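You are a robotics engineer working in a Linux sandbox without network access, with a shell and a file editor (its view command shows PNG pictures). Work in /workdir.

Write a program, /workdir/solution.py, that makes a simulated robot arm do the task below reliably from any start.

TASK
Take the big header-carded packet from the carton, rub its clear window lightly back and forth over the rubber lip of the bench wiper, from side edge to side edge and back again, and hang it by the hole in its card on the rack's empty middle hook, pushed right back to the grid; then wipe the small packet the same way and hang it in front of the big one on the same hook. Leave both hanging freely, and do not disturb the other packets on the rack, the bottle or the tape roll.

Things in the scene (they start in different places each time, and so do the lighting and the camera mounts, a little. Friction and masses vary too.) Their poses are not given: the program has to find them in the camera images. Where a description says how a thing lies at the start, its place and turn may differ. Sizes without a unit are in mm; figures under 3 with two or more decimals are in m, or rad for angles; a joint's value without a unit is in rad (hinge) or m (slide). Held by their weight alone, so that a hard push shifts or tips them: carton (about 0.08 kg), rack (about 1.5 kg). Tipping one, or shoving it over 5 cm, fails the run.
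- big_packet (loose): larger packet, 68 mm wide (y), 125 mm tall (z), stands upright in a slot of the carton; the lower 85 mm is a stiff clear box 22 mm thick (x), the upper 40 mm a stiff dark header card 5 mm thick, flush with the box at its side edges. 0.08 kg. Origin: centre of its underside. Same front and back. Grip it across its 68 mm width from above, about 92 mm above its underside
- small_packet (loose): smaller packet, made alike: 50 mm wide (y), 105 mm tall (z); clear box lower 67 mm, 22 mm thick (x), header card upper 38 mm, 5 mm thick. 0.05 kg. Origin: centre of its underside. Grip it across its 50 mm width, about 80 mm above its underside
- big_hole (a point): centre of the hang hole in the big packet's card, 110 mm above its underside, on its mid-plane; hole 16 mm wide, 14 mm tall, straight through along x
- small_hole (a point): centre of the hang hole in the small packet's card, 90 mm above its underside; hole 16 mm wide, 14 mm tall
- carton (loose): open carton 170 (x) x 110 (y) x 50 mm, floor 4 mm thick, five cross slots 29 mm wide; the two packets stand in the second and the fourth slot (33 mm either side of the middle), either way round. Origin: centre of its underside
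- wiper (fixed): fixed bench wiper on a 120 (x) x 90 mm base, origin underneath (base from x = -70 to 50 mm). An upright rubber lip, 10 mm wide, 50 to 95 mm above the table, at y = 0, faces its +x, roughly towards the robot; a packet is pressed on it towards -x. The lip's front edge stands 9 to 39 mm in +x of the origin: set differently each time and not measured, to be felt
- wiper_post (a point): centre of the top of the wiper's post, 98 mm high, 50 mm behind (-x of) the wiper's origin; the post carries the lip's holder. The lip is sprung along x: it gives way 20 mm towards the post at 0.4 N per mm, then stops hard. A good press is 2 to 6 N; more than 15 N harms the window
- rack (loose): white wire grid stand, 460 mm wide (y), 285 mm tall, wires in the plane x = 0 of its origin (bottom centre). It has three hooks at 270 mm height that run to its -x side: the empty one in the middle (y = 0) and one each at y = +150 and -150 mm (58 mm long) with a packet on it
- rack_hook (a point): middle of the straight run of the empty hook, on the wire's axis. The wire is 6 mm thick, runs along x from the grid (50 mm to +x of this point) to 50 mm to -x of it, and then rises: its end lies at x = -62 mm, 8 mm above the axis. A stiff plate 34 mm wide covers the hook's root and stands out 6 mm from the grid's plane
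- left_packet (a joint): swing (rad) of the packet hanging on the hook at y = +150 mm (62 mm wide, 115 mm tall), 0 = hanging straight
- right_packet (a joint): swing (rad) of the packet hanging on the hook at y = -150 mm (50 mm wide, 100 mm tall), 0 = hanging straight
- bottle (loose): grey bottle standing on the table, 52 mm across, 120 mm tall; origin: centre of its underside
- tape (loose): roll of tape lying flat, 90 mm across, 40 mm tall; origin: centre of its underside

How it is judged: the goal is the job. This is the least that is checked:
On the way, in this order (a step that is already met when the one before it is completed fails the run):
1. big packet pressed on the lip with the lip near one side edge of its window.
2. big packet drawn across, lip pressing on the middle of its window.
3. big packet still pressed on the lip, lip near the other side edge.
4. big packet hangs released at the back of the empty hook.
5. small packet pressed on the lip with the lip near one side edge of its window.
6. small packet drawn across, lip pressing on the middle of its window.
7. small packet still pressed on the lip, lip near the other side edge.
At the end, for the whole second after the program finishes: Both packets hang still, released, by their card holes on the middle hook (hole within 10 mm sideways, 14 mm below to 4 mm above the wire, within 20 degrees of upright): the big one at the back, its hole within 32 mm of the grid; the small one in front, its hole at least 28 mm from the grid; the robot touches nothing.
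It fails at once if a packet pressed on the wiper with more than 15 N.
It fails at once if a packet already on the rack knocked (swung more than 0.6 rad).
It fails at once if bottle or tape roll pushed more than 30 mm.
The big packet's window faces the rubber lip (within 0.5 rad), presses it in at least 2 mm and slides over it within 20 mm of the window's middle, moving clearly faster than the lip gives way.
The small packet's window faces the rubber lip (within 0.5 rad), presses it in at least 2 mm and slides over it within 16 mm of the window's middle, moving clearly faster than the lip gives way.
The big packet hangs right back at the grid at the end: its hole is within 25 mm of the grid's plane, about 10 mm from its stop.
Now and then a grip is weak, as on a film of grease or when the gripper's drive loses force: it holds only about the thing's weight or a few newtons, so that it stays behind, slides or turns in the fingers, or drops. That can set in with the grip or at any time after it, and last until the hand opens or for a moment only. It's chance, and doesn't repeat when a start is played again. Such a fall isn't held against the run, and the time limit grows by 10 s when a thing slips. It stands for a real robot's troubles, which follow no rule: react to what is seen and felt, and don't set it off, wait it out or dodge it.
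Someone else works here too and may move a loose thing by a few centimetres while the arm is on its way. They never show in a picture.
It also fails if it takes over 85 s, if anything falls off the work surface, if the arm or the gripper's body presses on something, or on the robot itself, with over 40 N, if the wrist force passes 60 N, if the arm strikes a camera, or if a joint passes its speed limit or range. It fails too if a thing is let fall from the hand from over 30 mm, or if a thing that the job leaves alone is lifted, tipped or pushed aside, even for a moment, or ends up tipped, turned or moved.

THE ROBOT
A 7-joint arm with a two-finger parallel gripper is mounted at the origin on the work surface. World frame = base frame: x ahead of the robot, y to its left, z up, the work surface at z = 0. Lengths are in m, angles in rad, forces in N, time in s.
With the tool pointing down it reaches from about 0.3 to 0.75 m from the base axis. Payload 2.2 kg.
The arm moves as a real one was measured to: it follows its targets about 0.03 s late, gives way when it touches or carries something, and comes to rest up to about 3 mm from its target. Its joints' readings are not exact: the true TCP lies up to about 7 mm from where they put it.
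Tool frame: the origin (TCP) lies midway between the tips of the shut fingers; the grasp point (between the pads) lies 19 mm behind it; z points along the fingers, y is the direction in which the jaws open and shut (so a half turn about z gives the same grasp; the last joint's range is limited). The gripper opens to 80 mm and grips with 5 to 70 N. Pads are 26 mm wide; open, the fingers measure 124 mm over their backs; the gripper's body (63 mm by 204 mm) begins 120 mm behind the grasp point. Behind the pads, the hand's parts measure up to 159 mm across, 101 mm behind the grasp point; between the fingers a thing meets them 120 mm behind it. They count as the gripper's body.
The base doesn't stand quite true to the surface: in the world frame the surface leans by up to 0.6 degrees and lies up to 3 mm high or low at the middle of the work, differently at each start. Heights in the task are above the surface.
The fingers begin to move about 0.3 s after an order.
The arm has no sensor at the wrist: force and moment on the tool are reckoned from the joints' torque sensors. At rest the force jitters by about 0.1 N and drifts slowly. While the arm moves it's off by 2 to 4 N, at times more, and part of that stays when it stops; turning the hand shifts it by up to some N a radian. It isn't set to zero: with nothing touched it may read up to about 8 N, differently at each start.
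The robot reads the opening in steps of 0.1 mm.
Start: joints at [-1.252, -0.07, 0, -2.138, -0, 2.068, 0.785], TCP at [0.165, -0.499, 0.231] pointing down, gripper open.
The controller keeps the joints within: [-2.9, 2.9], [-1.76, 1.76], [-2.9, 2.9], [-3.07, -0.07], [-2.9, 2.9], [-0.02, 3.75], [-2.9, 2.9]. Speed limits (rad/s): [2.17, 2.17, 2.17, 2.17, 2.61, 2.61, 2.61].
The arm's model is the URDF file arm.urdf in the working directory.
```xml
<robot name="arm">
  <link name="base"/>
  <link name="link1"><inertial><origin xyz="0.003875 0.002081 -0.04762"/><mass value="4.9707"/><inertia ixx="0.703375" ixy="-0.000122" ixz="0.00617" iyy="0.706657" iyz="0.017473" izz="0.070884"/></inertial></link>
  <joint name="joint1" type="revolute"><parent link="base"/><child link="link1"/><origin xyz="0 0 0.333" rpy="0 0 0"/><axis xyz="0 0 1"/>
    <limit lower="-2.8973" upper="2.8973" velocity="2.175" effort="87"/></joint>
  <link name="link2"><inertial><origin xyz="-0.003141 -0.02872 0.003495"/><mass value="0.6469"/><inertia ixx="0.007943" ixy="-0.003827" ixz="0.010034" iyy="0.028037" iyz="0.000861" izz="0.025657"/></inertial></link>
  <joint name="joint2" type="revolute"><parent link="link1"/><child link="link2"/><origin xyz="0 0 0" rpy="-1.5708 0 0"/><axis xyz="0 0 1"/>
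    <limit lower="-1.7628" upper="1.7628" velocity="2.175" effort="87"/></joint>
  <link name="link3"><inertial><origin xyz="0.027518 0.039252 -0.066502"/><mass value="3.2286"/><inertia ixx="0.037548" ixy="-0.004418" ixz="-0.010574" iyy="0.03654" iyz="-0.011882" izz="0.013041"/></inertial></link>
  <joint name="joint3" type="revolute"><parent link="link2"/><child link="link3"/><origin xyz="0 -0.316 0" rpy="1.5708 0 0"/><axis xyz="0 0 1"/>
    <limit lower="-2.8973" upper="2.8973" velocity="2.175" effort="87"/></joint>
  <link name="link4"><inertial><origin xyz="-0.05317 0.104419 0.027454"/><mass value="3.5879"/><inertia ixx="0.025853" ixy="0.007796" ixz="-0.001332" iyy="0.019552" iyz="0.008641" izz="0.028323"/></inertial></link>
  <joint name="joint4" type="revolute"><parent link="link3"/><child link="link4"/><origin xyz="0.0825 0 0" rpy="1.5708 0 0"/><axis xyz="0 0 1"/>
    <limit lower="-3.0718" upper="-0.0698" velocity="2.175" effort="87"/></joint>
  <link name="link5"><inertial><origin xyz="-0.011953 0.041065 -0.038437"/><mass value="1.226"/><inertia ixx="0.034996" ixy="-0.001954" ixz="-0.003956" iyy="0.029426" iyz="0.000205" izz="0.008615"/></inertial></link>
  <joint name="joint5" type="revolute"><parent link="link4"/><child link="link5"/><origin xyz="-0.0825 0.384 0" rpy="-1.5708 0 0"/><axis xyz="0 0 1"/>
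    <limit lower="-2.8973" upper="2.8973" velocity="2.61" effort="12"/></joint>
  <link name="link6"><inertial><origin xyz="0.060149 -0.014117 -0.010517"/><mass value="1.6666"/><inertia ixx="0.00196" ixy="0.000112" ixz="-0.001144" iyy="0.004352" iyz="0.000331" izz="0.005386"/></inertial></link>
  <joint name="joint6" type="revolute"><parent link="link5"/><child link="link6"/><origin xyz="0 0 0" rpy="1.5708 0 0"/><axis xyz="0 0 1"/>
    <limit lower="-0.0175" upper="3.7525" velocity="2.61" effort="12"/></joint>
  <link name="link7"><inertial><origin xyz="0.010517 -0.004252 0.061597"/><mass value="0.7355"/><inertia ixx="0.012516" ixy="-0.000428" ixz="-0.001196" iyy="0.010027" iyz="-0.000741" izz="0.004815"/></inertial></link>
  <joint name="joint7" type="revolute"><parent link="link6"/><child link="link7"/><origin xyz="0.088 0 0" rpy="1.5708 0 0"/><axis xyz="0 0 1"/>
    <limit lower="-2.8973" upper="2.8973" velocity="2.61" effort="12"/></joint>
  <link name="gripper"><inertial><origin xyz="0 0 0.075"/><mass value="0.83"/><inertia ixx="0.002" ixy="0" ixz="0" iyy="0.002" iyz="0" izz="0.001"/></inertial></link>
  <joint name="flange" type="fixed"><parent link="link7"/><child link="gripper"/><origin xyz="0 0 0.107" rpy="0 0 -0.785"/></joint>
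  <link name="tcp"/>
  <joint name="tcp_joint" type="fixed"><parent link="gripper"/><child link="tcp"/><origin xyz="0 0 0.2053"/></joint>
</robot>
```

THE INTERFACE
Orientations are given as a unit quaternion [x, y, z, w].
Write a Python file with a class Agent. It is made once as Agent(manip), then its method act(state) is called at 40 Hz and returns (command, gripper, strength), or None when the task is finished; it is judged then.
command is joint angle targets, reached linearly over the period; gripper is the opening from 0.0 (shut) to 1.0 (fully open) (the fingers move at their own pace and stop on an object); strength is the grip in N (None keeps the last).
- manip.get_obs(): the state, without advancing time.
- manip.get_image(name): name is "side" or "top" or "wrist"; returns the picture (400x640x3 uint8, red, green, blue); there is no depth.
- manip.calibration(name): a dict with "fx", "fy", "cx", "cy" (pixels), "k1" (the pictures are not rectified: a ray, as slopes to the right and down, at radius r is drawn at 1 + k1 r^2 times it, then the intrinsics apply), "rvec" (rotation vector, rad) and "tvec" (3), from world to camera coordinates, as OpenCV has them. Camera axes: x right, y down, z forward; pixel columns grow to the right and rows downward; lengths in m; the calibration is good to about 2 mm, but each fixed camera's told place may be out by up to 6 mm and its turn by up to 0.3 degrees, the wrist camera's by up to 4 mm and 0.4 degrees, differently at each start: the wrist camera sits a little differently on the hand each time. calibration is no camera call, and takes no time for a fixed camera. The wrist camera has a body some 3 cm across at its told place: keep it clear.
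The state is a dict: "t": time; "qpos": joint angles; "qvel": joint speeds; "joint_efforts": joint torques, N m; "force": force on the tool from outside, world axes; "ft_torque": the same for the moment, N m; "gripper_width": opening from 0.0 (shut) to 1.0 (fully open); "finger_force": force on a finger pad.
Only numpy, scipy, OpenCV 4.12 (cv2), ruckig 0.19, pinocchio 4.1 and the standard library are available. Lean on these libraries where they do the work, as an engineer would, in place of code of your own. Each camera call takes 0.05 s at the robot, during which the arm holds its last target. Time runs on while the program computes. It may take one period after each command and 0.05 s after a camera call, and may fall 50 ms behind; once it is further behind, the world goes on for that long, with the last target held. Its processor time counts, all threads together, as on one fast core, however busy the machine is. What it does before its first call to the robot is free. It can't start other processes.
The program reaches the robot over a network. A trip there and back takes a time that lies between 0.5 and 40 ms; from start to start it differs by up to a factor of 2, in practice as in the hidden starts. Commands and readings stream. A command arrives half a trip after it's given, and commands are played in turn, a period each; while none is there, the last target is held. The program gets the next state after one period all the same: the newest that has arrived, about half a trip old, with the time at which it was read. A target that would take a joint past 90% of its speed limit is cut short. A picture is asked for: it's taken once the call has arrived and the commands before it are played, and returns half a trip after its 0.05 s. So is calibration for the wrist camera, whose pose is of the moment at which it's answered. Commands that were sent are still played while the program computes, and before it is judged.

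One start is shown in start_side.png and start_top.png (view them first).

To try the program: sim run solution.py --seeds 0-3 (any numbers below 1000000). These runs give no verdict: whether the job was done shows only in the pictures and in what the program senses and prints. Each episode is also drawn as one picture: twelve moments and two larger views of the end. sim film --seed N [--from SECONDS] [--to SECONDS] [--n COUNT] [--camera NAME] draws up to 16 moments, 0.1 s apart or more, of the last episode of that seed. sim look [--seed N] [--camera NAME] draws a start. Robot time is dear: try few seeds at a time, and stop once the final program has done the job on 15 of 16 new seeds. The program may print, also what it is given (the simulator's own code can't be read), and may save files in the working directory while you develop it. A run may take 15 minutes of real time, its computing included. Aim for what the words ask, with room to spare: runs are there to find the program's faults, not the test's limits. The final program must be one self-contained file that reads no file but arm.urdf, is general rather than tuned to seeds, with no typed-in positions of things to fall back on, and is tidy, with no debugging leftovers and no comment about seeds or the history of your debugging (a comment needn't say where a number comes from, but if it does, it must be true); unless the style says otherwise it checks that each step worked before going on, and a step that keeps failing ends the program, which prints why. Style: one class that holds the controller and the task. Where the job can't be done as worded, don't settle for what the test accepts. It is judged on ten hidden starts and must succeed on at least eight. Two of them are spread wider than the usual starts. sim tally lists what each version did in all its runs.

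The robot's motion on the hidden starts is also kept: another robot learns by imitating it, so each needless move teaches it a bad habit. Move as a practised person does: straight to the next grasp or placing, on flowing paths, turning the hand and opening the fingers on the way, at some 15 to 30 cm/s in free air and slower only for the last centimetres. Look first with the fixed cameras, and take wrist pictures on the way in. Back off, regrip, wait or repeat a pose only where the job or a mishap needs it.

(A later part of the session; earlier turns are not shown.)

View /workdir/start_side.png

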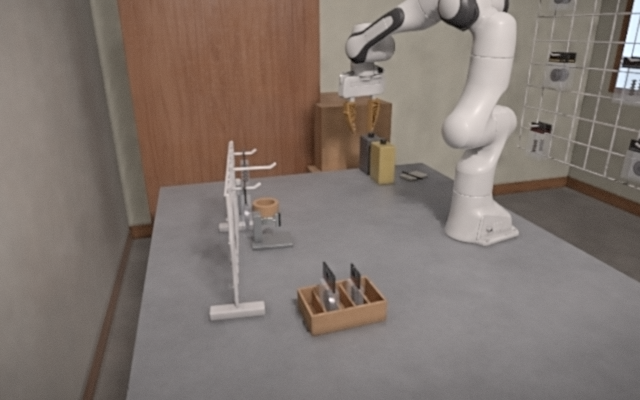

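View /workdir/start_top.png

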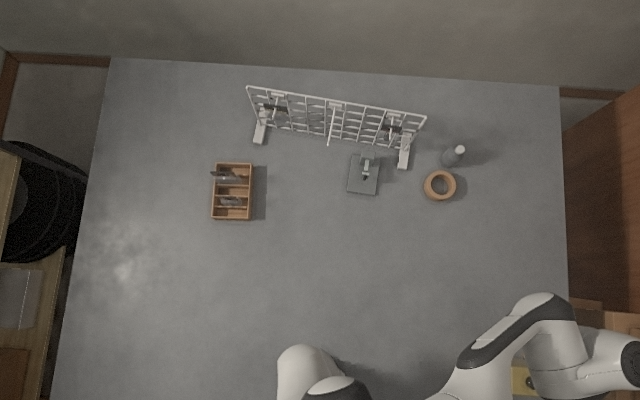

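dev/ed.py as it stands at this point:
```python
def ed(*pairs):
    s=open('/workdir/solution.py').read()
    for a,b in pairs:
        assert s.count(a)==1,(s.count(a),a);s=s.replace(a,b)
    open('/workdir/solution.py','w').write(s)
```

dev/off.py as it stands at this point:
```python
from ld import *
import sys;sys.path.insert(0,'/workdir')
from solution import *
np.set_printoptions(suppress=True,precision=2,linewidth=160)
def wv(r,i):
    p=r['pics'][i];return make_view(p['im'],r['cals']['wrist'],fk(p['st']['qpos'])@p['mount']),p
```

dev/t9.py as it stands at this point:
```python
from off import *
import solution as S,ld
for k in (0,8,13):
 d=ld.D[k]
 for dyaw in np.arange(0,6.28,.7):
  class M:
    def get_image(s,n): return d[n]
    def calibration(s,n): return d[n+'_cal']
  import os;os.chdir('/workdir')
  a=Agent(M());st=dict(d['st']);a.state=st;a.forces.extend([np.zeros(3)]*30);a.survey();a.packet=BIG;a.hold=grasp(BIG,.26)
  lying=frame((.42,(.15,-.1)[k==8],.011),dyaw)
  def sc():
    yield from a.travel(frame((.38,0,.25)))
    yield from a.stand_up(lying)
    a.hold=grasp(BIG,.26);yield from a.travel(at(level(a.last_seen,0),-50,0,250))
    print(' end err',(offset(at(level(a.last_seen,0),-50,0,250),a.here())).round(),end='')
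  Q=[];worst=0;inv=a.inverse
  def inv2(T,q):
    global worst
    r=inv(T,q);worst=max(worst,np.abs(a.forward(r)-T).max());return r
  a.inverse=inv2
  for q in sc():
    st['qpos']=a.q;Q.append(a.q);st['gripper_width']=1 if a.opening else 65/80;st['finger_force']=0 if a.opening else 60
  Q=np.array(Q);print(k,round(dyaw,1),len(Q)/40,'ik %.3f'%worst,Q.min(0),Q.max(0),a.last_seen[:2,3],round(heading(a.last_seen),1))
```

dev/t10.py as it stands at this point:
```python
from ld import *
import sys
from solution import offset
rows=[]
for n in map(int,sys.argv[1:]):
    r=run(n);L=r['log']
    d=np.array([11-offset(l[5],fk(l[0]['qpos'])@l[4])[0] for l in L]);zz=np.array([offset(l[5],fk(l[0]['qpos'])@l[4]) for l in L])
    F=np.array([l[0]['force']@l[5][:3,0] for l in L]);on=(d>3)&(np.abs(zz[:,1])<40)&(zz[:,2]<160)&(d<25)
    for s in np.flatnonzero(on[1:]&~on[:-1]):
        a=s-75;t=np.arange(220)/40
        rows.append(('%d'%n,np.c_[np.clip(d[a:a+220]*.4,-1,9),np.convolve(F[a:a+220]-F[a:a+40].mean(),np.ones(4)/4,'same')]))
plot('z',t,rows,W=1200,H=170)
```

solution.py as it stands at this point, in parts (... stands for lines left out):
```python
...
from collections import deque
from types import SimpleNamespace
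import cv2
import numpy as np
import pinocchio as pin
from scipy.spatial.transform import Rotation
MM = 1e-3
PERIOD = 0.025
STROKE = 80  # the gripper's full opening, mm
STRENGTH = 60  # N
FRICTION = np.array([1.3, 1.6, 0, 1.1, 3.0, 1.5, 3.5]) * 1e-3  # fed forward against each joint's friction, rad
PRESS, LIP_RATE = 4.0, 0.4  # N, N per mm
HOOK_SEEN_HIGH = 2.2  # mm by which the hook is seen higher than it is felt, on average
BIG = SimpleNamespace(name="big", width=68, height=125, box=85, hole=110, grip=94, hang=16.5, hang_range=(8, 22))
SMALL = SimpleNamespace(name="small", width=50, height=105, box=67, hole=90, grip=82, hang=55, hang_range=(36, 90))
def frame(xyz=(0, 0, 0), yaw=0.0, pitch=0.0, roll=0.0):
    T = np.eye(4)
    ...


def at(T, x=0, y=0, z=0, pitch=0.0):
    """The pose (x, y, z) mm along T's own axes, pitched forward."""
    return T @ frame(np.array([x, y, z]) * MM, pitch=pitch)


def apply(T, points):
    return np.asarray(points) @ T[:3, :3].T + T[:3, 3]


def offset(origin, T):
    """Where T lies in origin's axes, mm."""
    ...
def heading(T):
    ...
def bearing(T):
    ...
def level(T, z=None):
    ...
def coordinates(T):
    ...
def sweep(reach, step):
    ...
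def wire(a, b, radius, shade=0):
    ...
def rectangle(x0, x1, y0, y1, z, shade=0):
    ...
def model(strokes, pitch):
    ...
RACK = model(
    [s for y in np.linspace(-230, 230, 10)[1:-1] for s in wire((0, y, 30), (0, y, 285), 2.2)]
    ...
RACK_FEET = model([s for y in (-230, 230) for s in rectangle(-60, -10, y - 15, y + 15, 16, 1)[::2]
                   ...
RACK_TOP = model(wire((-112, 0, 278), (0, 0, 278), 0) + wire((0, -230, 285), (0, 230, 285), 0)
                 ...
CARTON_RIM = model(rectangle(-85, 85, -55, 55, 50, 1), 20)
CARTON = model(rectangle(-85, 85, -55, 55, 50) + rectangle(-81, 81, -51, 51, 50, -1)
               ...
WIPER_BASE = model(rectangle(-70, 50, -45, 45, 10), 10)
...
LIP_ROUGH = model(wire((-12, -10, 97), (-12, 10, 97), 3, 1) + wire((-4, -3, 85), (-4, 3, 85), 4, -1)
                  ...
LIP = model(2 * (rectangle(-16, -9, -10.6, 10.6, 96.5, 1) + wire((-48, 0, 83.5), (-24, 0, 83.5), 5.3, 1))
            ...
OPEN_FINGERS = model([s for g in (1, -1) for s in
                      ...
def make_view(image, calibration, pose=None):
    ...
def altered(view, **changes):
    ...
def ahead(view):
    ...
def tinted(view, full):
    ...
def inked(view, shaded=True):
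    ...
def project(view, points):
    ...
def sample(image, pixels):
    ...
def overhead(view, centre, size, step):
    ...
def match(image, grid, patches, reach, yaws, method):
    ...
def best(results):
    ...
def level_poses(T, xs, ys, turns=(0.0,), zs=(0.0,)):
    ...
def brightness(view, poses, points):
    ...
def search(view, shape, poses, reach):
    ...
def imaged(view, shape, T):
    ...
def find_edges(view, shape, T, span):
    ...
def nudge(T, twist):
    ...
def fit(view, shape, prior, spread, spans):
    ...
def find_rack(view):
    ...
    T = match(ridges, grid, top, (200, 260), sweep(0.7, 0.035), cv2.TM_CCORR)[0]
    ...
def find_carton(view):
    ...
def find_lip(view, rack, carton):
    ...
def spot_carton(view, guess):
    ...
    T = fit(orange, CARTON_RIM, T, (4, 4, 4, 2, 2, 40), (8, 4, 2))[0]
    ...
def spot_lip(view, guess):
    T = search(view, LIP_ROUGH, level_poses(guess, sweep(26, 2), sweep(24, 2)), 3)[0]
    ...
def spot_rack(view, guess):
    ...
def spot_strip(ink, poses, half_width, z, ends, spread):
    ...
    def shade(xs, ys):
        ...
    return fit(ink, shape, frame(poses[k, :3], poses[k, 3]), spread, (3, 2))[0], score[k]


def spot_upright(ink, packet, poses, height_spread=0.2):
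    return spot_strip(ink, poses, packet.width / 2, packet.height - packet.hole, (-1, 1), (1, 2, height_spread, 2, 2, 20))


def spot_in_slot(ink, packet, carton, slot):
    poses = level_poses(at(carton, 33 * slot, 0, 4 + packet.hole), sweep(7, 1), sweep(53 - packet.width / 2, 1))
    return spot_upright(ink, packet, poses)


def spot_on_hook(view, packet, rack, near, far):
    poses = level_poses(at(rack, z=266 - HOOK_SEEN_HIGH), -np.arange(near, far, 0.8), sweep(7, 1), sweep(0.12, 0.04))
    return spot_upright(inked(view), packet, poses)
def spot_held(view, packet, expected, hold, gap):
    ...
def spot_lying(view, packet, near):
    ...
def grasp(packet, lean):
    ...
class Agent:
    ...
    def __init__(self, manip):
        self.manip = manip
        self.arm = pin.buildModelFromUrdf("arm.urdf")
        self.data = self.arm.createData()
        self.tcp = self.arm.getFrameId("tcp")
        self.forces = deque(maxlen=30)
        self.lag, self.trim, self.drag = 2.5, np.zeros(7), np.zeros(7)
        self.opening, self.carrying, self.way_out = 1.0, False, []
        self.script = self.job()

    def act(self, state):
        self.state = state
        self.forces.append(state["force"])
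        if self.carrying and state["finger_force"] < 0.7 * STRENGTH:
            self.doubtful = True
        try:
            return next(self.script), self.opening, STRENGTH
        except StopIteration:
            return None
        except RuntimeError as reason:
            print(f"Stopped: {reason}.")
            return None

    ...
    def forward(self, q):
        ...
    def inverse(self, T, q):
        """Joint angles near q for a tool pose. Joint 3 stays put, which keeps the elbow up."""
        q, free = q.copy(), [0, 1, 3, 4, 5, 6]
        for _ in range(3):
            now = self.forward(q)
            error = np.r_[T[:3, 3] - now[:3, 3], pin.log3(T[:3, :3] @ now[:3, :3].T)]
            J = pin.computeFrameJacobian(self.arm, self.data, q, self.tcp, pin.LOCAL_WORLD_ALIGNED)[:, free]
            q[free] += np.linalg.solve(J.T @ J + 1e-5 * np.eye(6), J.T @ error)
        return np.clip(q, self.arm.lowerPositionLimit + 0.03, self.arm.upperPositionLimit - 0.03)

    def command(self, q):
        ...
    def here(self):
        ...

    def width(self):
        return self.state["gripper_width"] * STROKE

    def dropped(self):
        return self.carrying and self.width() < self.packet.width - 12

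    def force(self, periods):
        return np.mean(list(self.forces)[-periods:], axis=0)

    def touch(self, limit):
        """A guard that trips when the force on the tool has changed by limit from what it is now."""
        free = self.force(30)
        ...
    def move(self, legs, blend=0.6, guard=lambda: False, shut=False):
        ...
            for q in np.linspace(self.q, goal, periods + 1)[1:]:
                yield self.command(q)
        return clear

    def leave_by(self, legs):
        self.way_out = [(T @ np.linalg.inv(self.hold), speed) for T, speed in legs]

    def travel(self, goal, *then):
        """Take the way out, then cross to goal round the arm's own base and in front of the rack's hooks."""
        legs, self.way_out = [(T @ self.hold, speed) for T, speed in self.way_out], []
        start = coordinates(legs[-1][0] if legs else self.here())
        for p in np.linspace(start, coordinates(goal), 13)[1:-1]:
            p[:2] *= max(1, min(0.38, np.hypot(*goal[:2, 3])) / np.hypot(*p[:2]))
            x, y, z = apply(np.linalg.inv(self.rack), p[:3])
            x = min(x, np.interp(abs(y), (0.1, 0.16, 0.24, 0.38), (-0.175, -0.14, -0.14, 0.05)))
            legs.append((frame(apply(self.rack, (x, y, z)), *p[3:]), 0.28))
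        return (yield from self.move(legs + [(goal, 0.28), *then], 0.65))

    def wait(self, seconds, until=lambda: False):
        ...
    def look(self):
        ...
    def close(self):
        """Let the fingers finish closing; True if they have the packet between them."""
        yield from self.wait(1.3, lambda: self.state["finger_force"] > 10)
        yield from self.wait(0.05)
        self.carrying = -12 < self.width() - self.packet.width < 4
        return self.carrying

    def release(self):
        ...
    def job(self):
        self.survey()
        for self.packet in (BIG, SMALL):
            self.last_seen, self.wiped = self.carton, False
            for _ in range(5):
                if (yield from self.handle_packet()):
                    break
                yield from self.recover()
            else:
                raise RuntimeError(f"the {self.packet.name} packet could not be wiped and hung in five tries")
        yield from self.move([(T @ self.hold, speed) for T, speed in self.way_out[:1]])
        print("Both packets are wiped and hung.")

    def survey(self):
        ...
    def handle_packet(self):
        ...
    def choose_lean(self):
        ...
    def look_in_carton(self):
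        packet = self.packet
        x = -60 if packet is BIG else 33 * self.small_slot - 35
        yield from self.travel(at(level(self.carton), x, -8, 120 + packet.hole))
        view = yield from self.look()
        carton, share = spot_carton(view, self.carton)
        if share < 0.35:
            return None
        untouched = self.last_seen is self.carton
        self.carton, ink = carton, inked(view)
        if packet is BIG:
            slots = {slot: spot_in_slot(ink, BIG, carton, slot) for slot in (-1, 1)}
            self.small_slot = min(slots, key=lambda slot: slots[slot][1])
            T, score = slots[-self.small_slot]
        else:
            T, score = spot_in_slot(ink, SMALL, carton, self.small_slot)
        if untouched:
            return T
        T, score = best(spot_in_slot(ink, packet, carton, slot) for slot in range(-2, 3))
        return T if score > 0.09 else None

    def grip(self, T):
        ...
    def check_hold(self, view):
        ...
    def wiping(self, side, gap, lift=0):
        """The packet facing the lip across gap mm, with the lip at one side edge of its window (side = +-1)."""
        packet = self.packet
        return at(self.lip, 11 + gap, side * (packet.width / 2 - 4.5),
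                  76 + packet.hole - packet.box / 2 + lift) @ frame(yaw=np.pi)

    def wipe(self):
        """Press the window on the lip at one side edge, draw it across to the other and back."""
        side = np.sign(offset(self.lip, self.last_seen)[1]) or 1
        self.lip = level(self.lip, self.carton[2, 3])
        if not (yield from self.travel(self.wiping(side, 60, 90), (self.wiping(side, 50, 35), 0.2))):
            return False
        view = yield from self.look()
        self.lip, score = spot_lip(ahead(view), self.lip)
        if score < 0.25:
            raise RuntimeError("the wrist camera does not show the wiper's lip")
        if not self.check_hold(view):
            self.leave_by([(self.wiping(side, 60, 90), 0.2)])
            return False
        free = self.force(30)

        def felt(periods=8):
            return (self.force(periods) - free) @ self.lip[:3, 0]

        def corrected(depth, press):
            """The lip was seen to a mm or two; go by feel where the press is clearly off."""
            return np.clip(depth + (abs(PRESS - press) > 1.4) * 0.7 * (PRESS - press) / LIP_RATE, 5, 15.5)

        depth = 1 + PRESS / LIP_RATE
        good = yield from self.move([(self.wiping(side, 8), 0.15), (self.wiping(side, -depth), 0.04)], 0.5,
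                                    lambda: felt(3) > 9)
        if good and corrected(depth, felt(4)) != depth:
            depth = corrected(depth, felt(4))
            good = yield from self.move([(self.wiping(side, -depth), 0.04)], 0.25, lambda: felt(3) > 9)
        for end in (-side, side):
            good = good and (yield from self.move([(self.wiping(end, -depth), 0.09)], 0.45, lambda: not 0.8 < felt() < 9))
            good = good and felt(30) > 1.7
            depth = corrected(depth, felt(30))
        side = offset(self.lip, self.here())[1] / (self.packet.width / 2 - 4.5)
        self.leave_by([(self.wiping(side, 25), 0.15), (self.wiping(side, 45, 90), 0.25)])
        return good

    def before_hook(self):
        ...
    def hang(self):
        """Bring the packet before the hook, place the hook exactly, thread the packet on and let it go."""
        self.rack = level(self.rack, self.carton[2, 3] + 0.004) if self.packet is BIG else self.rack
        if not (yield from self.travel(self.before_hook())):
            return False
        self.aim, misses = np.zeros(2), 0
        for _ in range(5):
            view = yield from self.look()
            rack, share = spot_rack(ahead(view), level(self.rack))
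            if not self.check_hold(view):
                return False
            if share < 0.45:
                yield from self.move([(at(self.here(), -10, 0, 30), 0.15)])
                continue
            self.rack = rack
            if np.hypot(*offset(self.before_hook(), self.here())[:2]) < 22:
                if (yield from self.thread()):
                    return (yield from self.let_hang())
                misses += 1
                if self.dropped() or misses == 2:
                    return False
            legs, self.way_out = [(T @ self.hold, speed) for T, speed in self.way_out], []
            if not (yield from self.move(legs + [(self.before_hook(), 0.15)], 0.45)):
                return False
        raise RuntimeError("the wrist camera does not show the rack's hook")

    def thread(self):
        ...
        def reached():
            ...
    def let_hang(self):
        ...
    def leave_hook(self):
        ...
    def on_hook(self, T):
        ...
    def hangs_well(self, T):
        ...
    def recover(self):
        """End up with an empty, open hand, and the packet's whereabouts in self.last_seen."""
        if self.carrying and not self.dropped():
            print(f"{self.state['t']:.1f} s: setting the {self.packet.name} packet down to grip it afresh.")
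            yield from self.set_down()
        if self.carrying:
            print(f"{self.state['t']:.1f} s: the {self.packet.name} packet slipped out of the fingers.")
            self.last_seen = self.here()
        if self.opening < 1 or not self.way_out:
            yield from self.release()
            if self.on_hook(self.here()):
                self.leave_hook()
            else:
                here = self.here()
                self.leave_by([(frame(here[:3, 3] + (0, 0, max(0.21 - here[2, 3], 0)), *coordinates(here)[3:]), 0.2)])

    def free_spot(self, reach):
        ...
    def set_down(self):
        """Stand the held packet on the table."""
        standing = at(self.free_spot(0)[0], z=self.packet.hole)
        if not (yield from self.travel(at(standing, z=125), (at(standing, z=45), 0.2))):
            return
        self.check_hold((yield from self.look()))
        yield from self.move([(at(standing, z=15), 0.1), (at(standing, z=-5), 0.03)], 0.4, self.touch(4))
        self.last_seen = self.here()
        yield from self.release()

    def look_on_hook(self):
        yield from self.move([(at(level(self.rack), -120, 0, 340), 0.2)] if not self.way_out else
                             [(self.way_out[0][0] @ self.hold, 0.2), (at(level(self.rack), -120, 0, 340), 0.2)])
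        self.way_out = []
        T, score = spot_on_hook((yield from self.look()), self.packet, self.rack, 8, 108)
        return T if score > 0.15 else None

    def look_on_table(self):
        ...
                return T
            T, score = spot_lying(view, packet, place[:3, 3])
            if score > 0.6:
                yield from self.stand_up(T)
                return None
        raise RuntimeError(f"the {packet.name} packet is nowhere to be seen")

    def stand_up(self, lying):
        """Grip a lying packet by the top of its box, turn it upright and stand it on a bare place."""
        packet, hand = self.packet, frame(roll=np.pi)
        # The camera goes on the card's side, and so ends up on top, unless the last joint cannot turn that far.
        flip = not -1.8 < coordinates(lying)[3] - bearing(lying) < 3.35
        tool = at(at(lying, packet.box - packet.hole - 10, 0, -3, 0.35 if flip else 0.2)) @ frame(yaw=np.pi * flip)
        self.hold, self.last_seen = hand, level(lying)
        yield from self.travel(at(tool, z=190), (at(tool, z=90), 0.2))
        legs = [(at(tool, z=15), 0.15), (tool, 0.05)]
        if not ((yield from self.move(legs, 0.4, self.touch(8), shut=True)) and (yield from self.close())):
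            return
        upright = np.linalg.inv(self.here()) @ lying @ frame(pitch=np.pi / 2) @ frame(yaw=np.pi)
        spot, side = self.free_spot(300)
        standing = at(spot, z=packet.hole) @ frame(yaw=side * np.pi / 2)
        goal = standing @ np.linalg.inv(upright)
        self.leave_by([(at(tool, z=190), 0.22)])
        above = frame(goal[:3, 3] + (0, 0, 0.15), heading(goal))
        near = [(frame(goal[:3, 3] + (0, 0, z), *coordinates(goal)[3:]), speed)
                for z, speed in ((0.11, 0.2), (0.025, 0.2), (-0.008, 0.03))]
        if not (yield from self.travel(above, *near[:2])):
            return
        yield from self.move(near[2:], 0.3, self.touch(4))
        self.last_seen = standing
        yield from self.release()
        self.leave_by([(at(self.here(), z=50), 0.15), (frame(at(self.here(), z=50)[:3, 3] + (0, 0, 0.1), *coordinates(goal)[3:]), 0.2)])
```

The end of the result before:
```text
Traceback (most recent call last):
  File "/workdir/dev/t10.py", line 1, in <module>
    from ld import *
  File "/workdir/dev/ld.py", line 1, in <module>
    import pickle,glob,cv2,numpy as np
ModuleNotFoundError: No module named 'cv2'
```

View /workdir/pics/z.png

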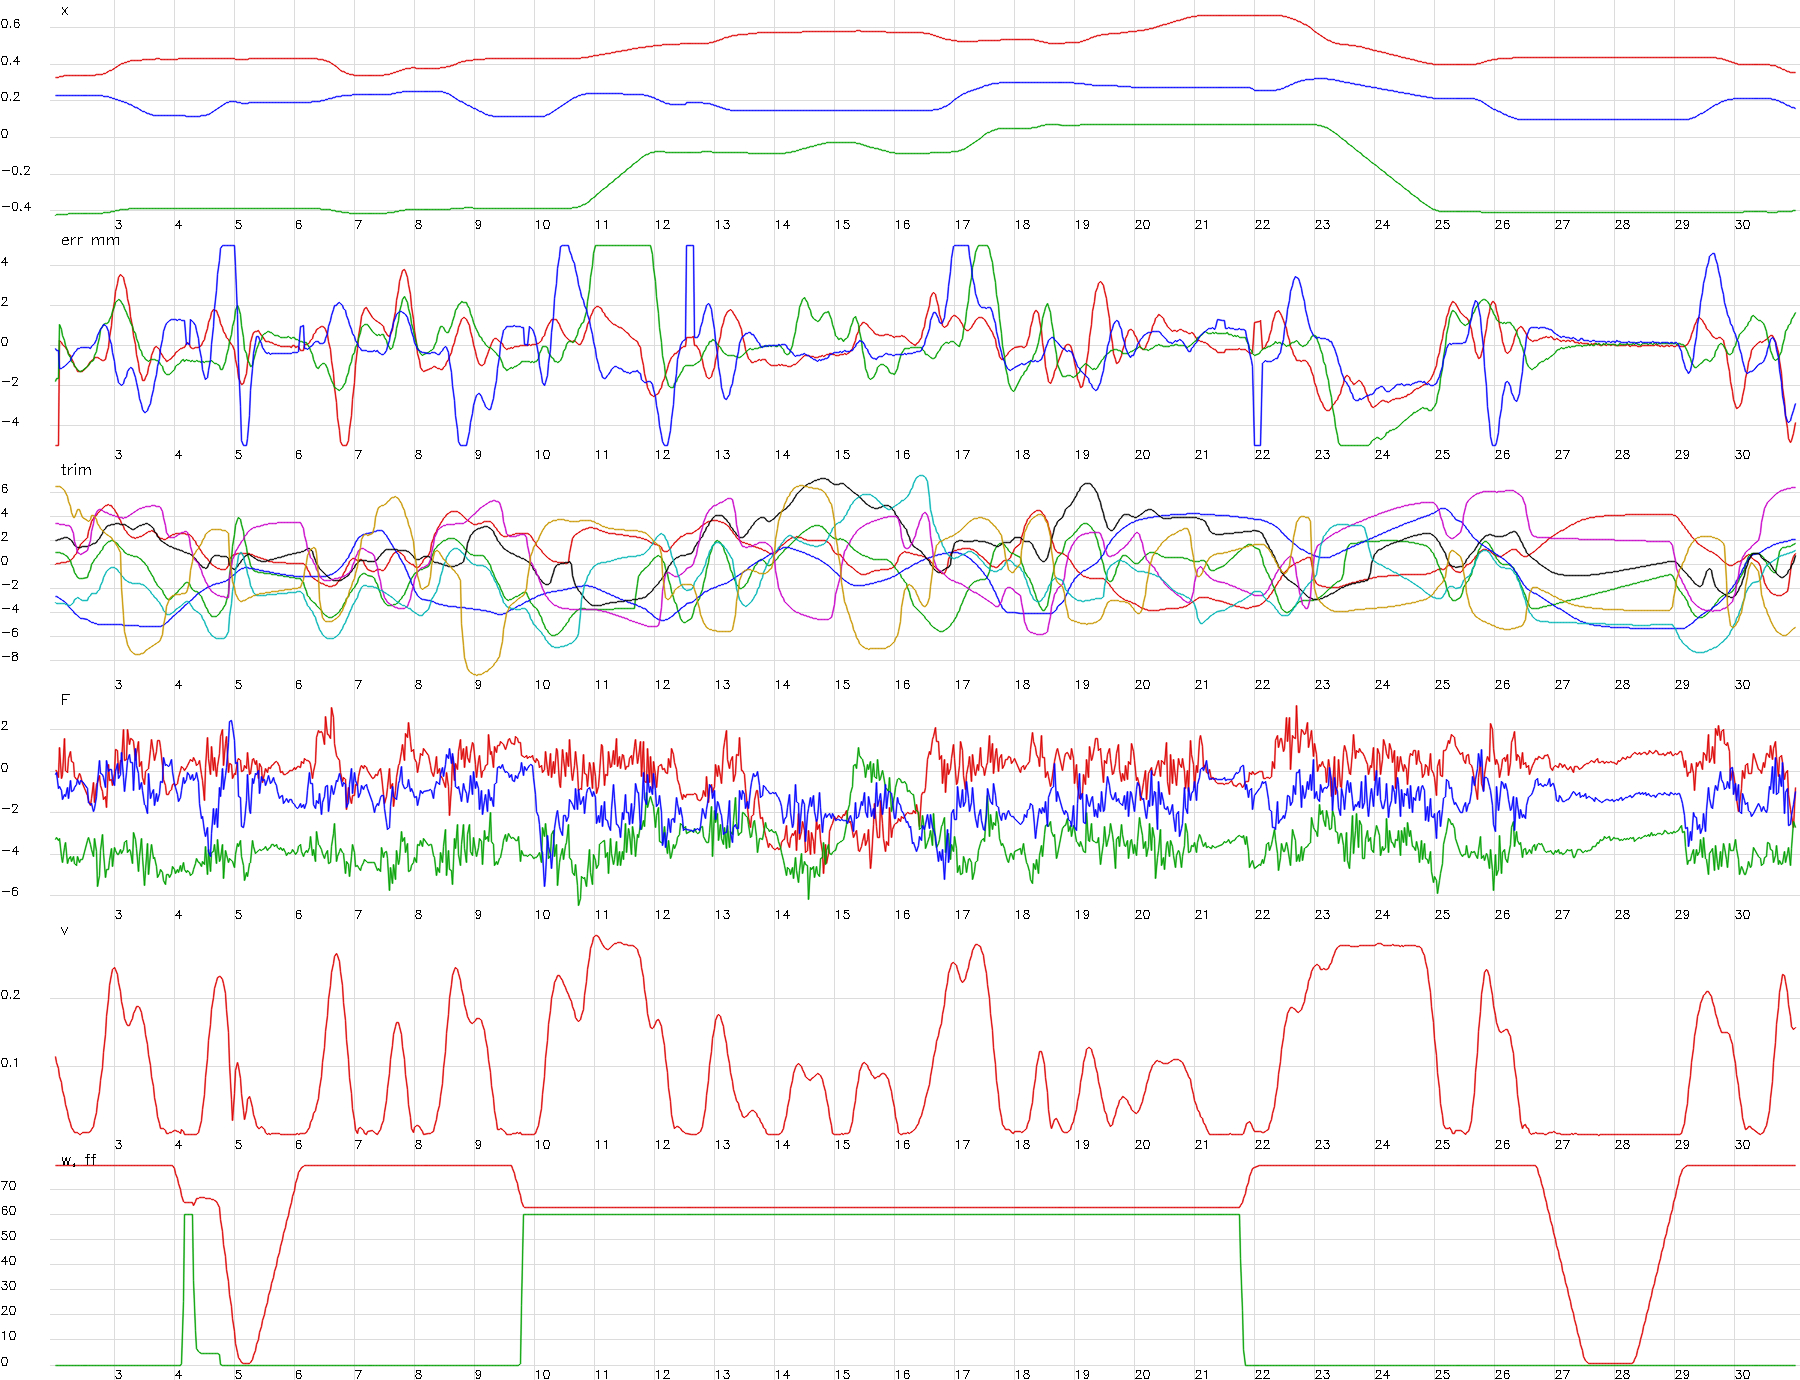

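```bash
cd /workdir/dev; sed -i 's/^from solution import offset/sys.path.insert(0,"\/workdir");from solution import offset/' t10.py; python3 t10.py 20 21 22 23
```

View /workdir/pics/z.png

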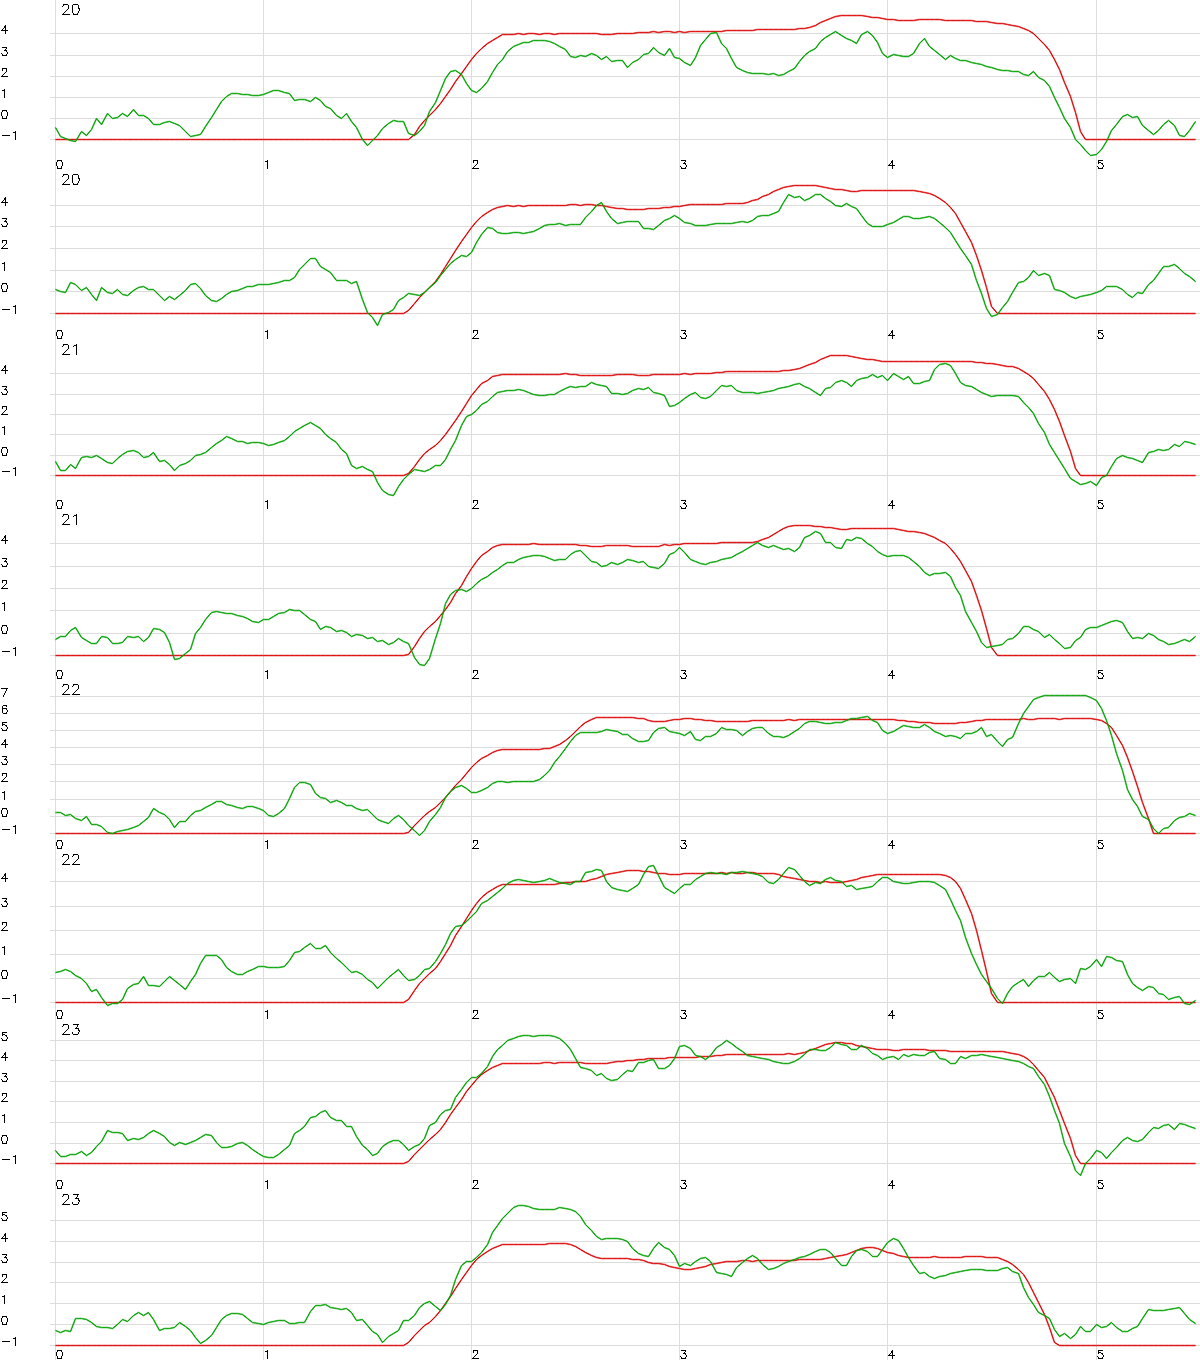

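```bash
cd /workdir/dev; cat > e1.py <<'E'
from ed import ed
s=open('/workdir/solution.py').read()
old=s[s.index('    def stand_up(self'):]
ed(
('''def apply(T, points):''','''def raised(T, z):
    """The pose z mm straight above T."""
    return frame((0, 0, z * MM)) @ T


def apply(T, points):'''),
('''def spot_in_slot(ink, packet, carton, slot):
    poses = level_poses(at(carton, 33 * slot, 0, 4 + packet.hole), sweep(7, 1), sweep(53 - packet.width / 2, 1))
    return spot_upright(ink, packet, poses)''','''def spot_in_slot(ink, packet, carton, slot, turn=0.0):
    middle = at(carton, 33 * slot, 0, 4 + packet.hole)
    return spot_upright(ink, packet, level_poses(middle, sweep(7, 1), sweep(53 - packet.width / 2, 1), sweep(turn, 0.04)))'''),
('''        self.forces = deque(maxlen=30)
''','''        self.forces, self.grips = deque(maxlen=30), deque(maxlen=3)
'''),
('''        self.forces.append(state["force"])
''','''        self.forces.append(state["force"])
        self.grips.append(state["finger_force"])
'''),
('''        return np.clip(q, self.arm.lowerPositionLimit + 0.03, self.arm.upperPositionLimit - 0.03)
''','''        q = np.clip(q, self.arm.lowerPositionLimit + 0.03, self.arm.upperPositionLimit - 0.03)
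        if np.abs(self.forward(q) - T).max() > 0.1:
            raise RuntimeError("the arm cannot reach where it has to go")
        return q
'''),
('''    def force(self, periods):''','''    def limp(self):
        return self.carrying and max(self.grips) < 10

    def force(self, periods):'''),
('''    def travel(self, goal, *then):
        """Take the way out, then cross to goal round the arm's own base and in front of the rack's hooks."""
        legs, self.way_out = [(T @ self.hold, speed) for T, speed in self.way_out], []
''','''    def take_way_out(self):
        legs, self.way_out = self.way_out, []
        return [(T @ self.hold, speed) for T, speed in legs]

    def travel(self, goal, *then, guard=lambda: False):
        """Take the way out, then cross to goal round the arm's own base and in front of the rack's hooks."""
        legs = self.take_way_out()
'''),
('[(goal, 0.28), *then], 0.65))','[(goal, 0.28), *then], 0.65, guard))'),
('''        yield from self.wait(1.3, lambda: self.state["finger_force"] > 10)
''','''        yield from self.wait(1.3, lambda: self.state["finger_force"] > 3 or self.width() < self.packet.width - 12)
'''),
('''        yield from self.move([(T @ self.hold, speed) for T, speed in self.way_out[:1]])''','''        yield from self.move(self.take_way_out()[:1])'''),
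('''        packet = self.packet
        x = -60 if packet is BIG''','''        packet, untouched = self.packet, self.last_seen is self.carton
        x = -60 if packet is BIG'''),
('''        untouched = self.last_seen is self.carton
        self.carton, ink = carton, inked(view)
        if packet is BIG:
            slots = {slot: spot_in_slot(ink, BIG, carton, slot) for slot in (-1, 1)}
            self.small_slot = min(slots, key=lambda slot: slots[slot][1])
            T, score = slots[-self.small_slot]
        else:
            T, score = spot_in_slot(ink, SMALL, carton, self.small_slot)
        if untouched:
            return T
        T, score = best(spot_in_slot(ink, packet, carton, slot) for slot in range(-2, 3))
        return T if score > 0.09 else None
''','''        self.carton, ink = carton, inked(view)
        if not untouched:
            T, score = best(spot_in_slot(ink, packet, carton, slot, 0.12) for slot in range(-2, 3))
            return T if score > 0.09 else None
        if packet is SMALL:
            return spot_in_slot(ink, SMALL, carton, self.small_slot)[0]
        slots = {slot: spot_in_slot(ink, BIG, carton, slot) for slot in (-1, 1)}
        self.small_slot = min(slots, key=lambda slot: slots[slot][1])
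        return slots[-self.small_slot][0]
'''),
('''(self.wiping(side, 50, 35), 0.2))):''','''(self.wiping(side, 50, 35), 0.2), guard=self.limp)):'''),
('''        def corrected(depth, press):
            """The lip was seen to a mm or two; go by feel where the press is clearly off."""
            return np.clip(depth + (abs(PRESS - press) > 1.4) * 0.7 * (PRESS - press) / LIP_RATE, 5, 15.5)

        depth = 1 + PRESS / LIP_RATE
''','''        def correction(press, noise):
            """The lip was seen to a mm or two; go by feel where the press is off by more than the reading's noise."""
            return (abs(PRESS - press) > noise) * 0.6 * (PRESS - press) / LIP_RATE

        depth = 1 + PRESS / LIP_RATE
'''),
('''        if good and corrected(depth, felt(4)) != depth:
            depth = corrected(depth, felt(4))
''','''        if good and correction(felt(4), 2.6):
            depth += correction(felt(4), 2.6)
'''),
('''            depth = corrected(depth, felt(30))
''','''            depth = min(depth + correction(felt(30), 1.4), 17)
'''),
('''self.travel(self.before_hook())):''','''self.travel(self.before_hook(), guard=self.limp)):'''),
('''            if not self.check_hold(view):
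                return False
            if share < 0.45:''','''            if self.limp() or not self.check_hold(view):
                return False
            if share < 0.45:'''),
('''            legs, self.way_out = [(T @ self.hold, speed) for T, speed in self.way_out], []
            if not (yield from self.move(legs + [(self.before_hook(), 0.15)], 0.45)):''','''            if not (yield from self.move(self.take_way_out() + [(self.before_hook(), 0.15)], 0.45)):'''),
('''                here = self.here()
                self.leave_by([(frame(here[:3, 3] + (0, 0, max(0.21 - here[2, 3], 0)), *coordinates(here)[3:]), 0.2)])
''','''                self.leave_by([(raised(self.here(), max(210 - self.here()[2, 3] / MM, 0)), 0.2)])
'''),
('''        """Stand the held packet on the table."""
        standing = at(self.free_spot(0)[0], z=self.packet.hole)
        if not (yield from self.travel(at(standing, z=125), (at(standing, z=45), 0.2))):
            return
        self.check_hold((yield from self.look()))
        yield from self.move([(at(standing, z=15), 0.1), (at(standing, z=-5), 0.03)], 0.4, self.touch(4))
        self.last_seen = self.here()
        yield from self.release()
''','''        """Stand the held packet back where it was if it has barely left, else on a bare place on the table."""
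        if np.linalg.norm(offset(self.last_seen, self.here())) < 45 and not self.on_hook(self.here()):
            yield from self.move([(self.last_seen, 0.08)], 0.3, self.touch(6))
        else:
            standing = at(self.free_spot(0)[0], z=self.packet.hole)
            if not (yield from self.travel(at(standing, z=125), (at(standing, z=45), 0.2))):
                return
            self.check_hold((yield from self.look()))
            yield from self.move([(at(standing, z=15), 0.1), (at(standing, z=-5), 0.03)], 0.4, self.touch(4))
        self.last_seen = self.here()
        yield from self.release()
'''),
('''        yield from self.move([(at(level(self.rack), -120, 0, 340), 0.2)] if not self.way_out else
                             [(self.way_out[0][0] @ self.hold, 0.2), (at(level(self.rack), -120, 0, 340), 0.2)])
        self.way_out = []
''','''        yield from self.move(self.take_way_out()[:1] + [(at(level(self.rack), -120, 0, 340), 0.2)])
'''),
(old,'''    def stand_up(self, lying):
        """Grip a lying packet by the top of its box, turn it upright and stand it on a bare place.
        The hand leans towards the card when it grips, so that it need not end up level."""
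        packet = self.packet
        tool = at(lying, packet.box - packet.hole - 14, 0, 1, 0.75)
        if abs(coordinates(lying)[3] - bearing(lying) - 0.25 * np.pi) > 0.5 * np.pi:
            tool = tool @ frame(yaw=np.pi)
        self.hold, self.last_seen = frame(roll=np.pi), level(lying)
        yield from self.travel(raised(tool, 170), (raised(tool, 80), 0.2))
        legs = [(raised(tool, 15), 0.15), (tool, 0.05)]
        if not ((yield from self.move(legs, 0.4, self.touch(8), shut=True)) and (yield from self.close())):
            return
        in_hand = np.linalg.inv(self.here()) @ at(lying, pitch=np.pi / 2) @ frame(yaw=np.pi)
        spot, side = self.free_spot(250)
        standing = at(spot, z=packet.hole) @ frame(yaw=side * np.pi / 2)
        goal = standing @ np.linalg.inv(in_hand)
        self.leave_by([(raised(tool, 200), 0.22)])
        if not (yield from self.travel(raised(goal, 130), (raised(goal, 25), 0.2))):
            return
        yield from self.move([(raised(goal, -8), 0.03)], 0.3, self.touch(4))
        self.last_seen = standing
        yield from self.release()
        self.leave_by([(raised(at(self.here(), z=30), 10), 0.15), (raised(at(self.here(), z=30), 110), 0.2)])
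'''))
E
python3 e1.py
cat > t9.py <<'E'
from off import *
import solution as S,ld,os
os.chdir('/workdir')
for k,pos in ((0,(.42,.15)),(8,(.42,-.1)),(13,(.55,.05)),(5,(.36,-.3))):
 d=ld.D[k]
 for dyaw in np.arange(0,6.28,.52):
  class M:
    def get_image(s,n): return d[n]
    def calibration(s,n): return d[n+'_cal']
  a=Agent(M());st=dict(d['st']);a.state=st;a.forces.extend([np.zeros(3)]*30);a.survey();a.packet=BIG;a.hold=grasp(BIG,.26)
  lying=frame((*pos,.011),dyaw)
  def sc():
    yield from a.travel(frame((.38,0,.25)))
    Q.clear()
    yield from a.stand_up(lying)
    a.hold=grasp(BIG,.26);yield from a.travel(at(level(a.last_seen,0),-50,0,250))
  Q=[];worst=0;inv=a.inverse
  def inv2(T,q):
    global worst
    r=inv(T,q);worst=max(worst,np.abs(a.forward(r)-T).max());return r
  a.inverse=inv2
  try:
   for q in sc():
    st['qpos']=a.q;Q.append(a.q);st['gripper_width']=1 if a.opening else 65/80;st['finger_force']=0 if a.opening else 60
  except RuntimeError: print('FAIL',end=' ')
  Q=np.array(Q);print(k,round(dyaw,1),len(Q)/40,'ik %.3f'%worst,Q.min(0)[3:],Q.max(0)[3:],a.last_seen[:2,3],round(heading(a.last_seen),1))
E
python3 t9.py
```

```text
FAIL 0 0.0 7.475 ik 0.086 [-2.86 -0.66  1.4   0.78] [-1.82  0.2   2.37  2.87] [0.42 0.15] 0.0
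FAIL 0 0.5 7.8 ik 0.087 [-2.86 -0.69  1.37  0.68] [-1.79  0.08  2.37  2.87] [0.42 0.15] 0.5
FAIL 0 1.0 8.325 ik 0.087 [-2.86 -0.72  1.47  0.38] [-1.91  0.02  2.37  2.87] [0.42 0.15] 1.0
FAIL 0 1.6 9.0 ik 0.089 [-2.86 -0.74  1.66  0.11] [-2.1   0.03  2.37  2.87] [0.42 0.15] 1.6
FAIL 0 2.1 9.775 ik 0.085 [-2.87 -1.08  1.85 -0.16] [-2.23  0.04  2.43  2.87] [0.42 0.15] 2.1
FAIL 0 2.6 10.625 ik 0.098 [-2.9  -1.68  1.96 -0.45] [-2.31  0.05  2.5   2.87] [0.42 0.15] 2.6
FAIL 0 3.1 1.925 ik 0.081 [-3.   -1.93  2.37  0.78] [-2.77  0.    3.    2.87] [0.42 0.15] 3.1
0 3.6 14.45 ik 0.000 [-3.04 -0.81  1.78 -2.21] [-2.37  2.85  3.22  0.78] [0.31 0.21] 2.2
0 4.2 13.225 ik 0.000 [-2.99 -0.81  1.79 -1.91] [-2.42  1.98  2.79  0.78] [0.31 0.21] 2.2
0 4.7 13.225 ik 0.000 [-2.96 -0.81  1.79 -1.82] [-2.45  1.3   2.58  0.78] [0.31 0.21] 2.2
0 5.2 13.6 ik 0.000 [-2.94 -0.81  1.79 -1.85] [-2.29  0.82  2.48  0.78] [0.31 0.21] 2.2
0 5.7 14.125 ik 0.000 [-2.92 -0.81  1.57 -1.98] [-2.02  0.65  2.44  0.78] [0.31 0.21] 2.2
FAIL 0 6.2 7.475 ik 0.096 [-2.86 -0.66  1.41  0.78] [-1.83  0.21  2.37  2.87] [0.42 0.15] -0.0
8 0.0 15.65 ik 0.087 [-3.04 -0.48  1.4  -1.87] [-1.86  0.92  2.77  2.79] [ 0.36 -0.11] -1.9
8 0.5 15.525 ik 0.087 [-3.04 -0.48  1.53 -1.87] [-2.01  0.92  2.77  2.79] [ 0.36 -0.11] -1.9
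8 1.0 15.65 ik 0.087 [-3.04 -0.71  1.74 -1.87] [-2.24  0.92  2.77  2.79] [ 0.36 -0.11] -1.9
8 1.6 15.975 ik 0.087 [-3.04 -1.14  1.8  -1.87] [-2.37  0.92  2.77  2.79] [ 0.36 -0.11] -1.9
8 2.1 16.475 ik 0.087 [-3.04 -1.77  1.79 -1.87] [-2.42  0.92  2.77  2.79] [ 0.36 -0.11] -1.9
FAIL 8 2.6 2.075 ik 0.094 [-3.04 -2.03  2.37  0.78] [-2.79  0.    3.07  2.87] [ 0.42 -0.1 ] 2.6
8 3.1 14.6 ik 0.001 [-3.04 -0.28  1.78 -2.18] [-2.34  2.76  3.16  2.79] [ 0.36 -0.11] -1.9
8 3.6 14.1 ik 0.000 [-2.98 -0.28  1.76 -1.91] [-2.31  1.91  2.74  2.79] [ 0.36 -0.11] -1.9
8 4.2 14.425 ik 0.000 [-2.94 -0.28  1.75 -1.84] [-2.28  1.24  2.56  2.79] [ 0.36 -0.11] -1.9
8 4.7 14.85 ik 0.000 [-2.92 -0.28  1.73 -1.88] [-2.26  0.81  2.48  2.79] [ 0.36 -0.11] -1.9
8 5.2 15.75 ik 0.000 [-2.91 -0.28  1.56 -2.01] [-2.05  0.81  2.43  2.79] [ 0.36 -0.11] -1.9
8 5.7 16.025 ik 0.087 [-3.04 -0.48  1.4  -1.87] [-1.87  0.92  2.77  2.79] [ 0.36 -0.11] -1.9
8 6.2 15.65 ik 0.087 [-3.04 -0.48  1.39 -1.87] [-1.85  0.92  2.77  2.79] [ 0.36 -0.11] -1.9
13 0.0 15.775 ik 0.087 [-3.04 -0.48  1.16 -1.87] [-1.2   0.92  2.77  2.79] [ 0.33 -0.18] -2.1
13 0.5 15.675 ik 0.087 [-3.04 -0.48  1.24 -1.87] [-1.3   0.92  2.77  2.79] [ 0.33 -0.18] -2.1
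13 1.0 15.9 ik 0.087 [-3.04 -0.49  1.49 -1.87] [-1.61  0.92  2.77  2.79] [ 0.33 -0.18] -2.1
13 1.6 16.35 ik 0.087 [-3.04 -0.81  1.8  -1.87] [-1.96  0.92  2.77  2.79] [ 0.33 -0.18] -2.1
13 2.1 17.025 ik 0.087 [-3.04 -1.26  1.8  -1.87] [-2.23  0.92  2.77  2.79] [ 0.33 -0.18] -2.1
FAIL 13 2.6 2.625 ik 0.099 [-2.94 -1.64  2.37  0.79] [-2.44 -0.    2.78  2.87] [0.55 0.05] 2.6
FAIL 13 3.1 2.225 ik 0.074 [-3.04 -2.18  2.37  0.79] [-2.39 -0.    3.2   2.87] [0.55 0.05] 3.1
13 3.6 14.85 ik 0.001 [-3.04 -0.28  1.77 -1.85] [-2.3   2.28  3.02  2.79] [ 0.33 -0.18] -2.1
13 4.2 14.7 ik 0.000 [-2.92 -0.28  1.76 -1.66] [-2.27  1.52  2.7   2.79] [ 0.33 -0.18] -2.1
13 4.7 15.35 ik 0.000 [-2.87 -0.28  1.75 -1.66] [-2.09  0.99  2.58  2.79] [ 0.33 -0.18] -2.1
13 5.2 16.1 ik 0.000 [-2.87 -0.28  1.63 -1.78] [-1.77  0.81  2.51  2.79] [ 0.33 -0.18] -2.1
13 5.7 16.175 ik 0.087 [-3.04 -0.48  1.32 -1.87] [-1.42  0.92  2.77  2.79] [ 0.33 -0.18] -2.1
13 6.2 15.8 ik 0.087 [-3.04 -0.48  1.17 -1.87] [-1.21  0.92  2.77  2.79] [ 0.33 -0.18] -2.1
FAIL 5 0.0 7.575 ik 0.093 [-2.86 -0.71  1.46  0.37] [-1.84  0.02  2.37  2.87] [ 0.36 -0.3 ] 0.0
FAIL 5 0.5 8.3 ik 0.092 [-2.87 -0.73  1.66  0.09] [-2.09  0.03  2.37  2.87] [ 0.36 -0.3 ] 0.5
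FAIL 5 1.0 8.95 ik 0.084 [-2.92 -1.07  1.87 -0.17] [-2.32  0.04  2.41  2.87] [ 0.36 -0.3 ] 1.0
FAIL 5 1.6 9.675 ik 0.081 [-2.96 -1.66  1.97 -0.46] [-2.44  0.06  2.5   2.87] [ 0.36 -0.3 ] 1.6
FAIL 5 2.1 2.275 ik 0.083 [-3.04 -1.94  2.37  0.78] [-2.7  -0.    3.04  2.87] [ 0.36 -0.3 ] 2.1
5 2.6 15.1 ik 0.000 [-3.03 -0.81  1.78 -2.2 ] [-2.44  2.85  3.18  0.78] [0.33 0.18] 2.1
5 3.1 13.625 ik 0.000 [-2.98 -0.81  1.79 -1.87] [-2.45  1.96  2.75  0.78] [0.33 0.18] 2.1
5 3.6 13.4 ik 0.000 [-2.95 -0.81  1.79 -1.78] [-2.45  1.29  2.55  0.78] [0.33 0.18] 2.1
5 4.2 13.475 ik 0.000 [-2.94 -0.81  1.79 -1.82] [-2.23  0.81  2.47  0.78] [0.33 0.18] 2.1
5 4.7 13.725 ik 0.000 [-2.92 -0.81  1.56 -1.96] [-1.94  0.64  2.43  0.78] [0.33 0.18] 2.1
FAIL 5 5.2 7.625 ik 0.097 [-2.86 -0.65  1.38  0.79] [-1.74  0.2   2.37  2.87] [ 0.36 -0.3 ] -1.1
FAIL 5 5.7 7.475 ik 0.085 [-2.86 -0.68  1.34  0.7 ] [-1.69  0.07  2.37  2.87] [ 0.36 -0.3 ] -0.6
FAIL 5 6.2 7.55 ik 0.087 [-2.86 -0.71  1.44  0.39] [-1.82  0.02  2.37  2.87] [ 0.36 -0.3 ] -0.0
```

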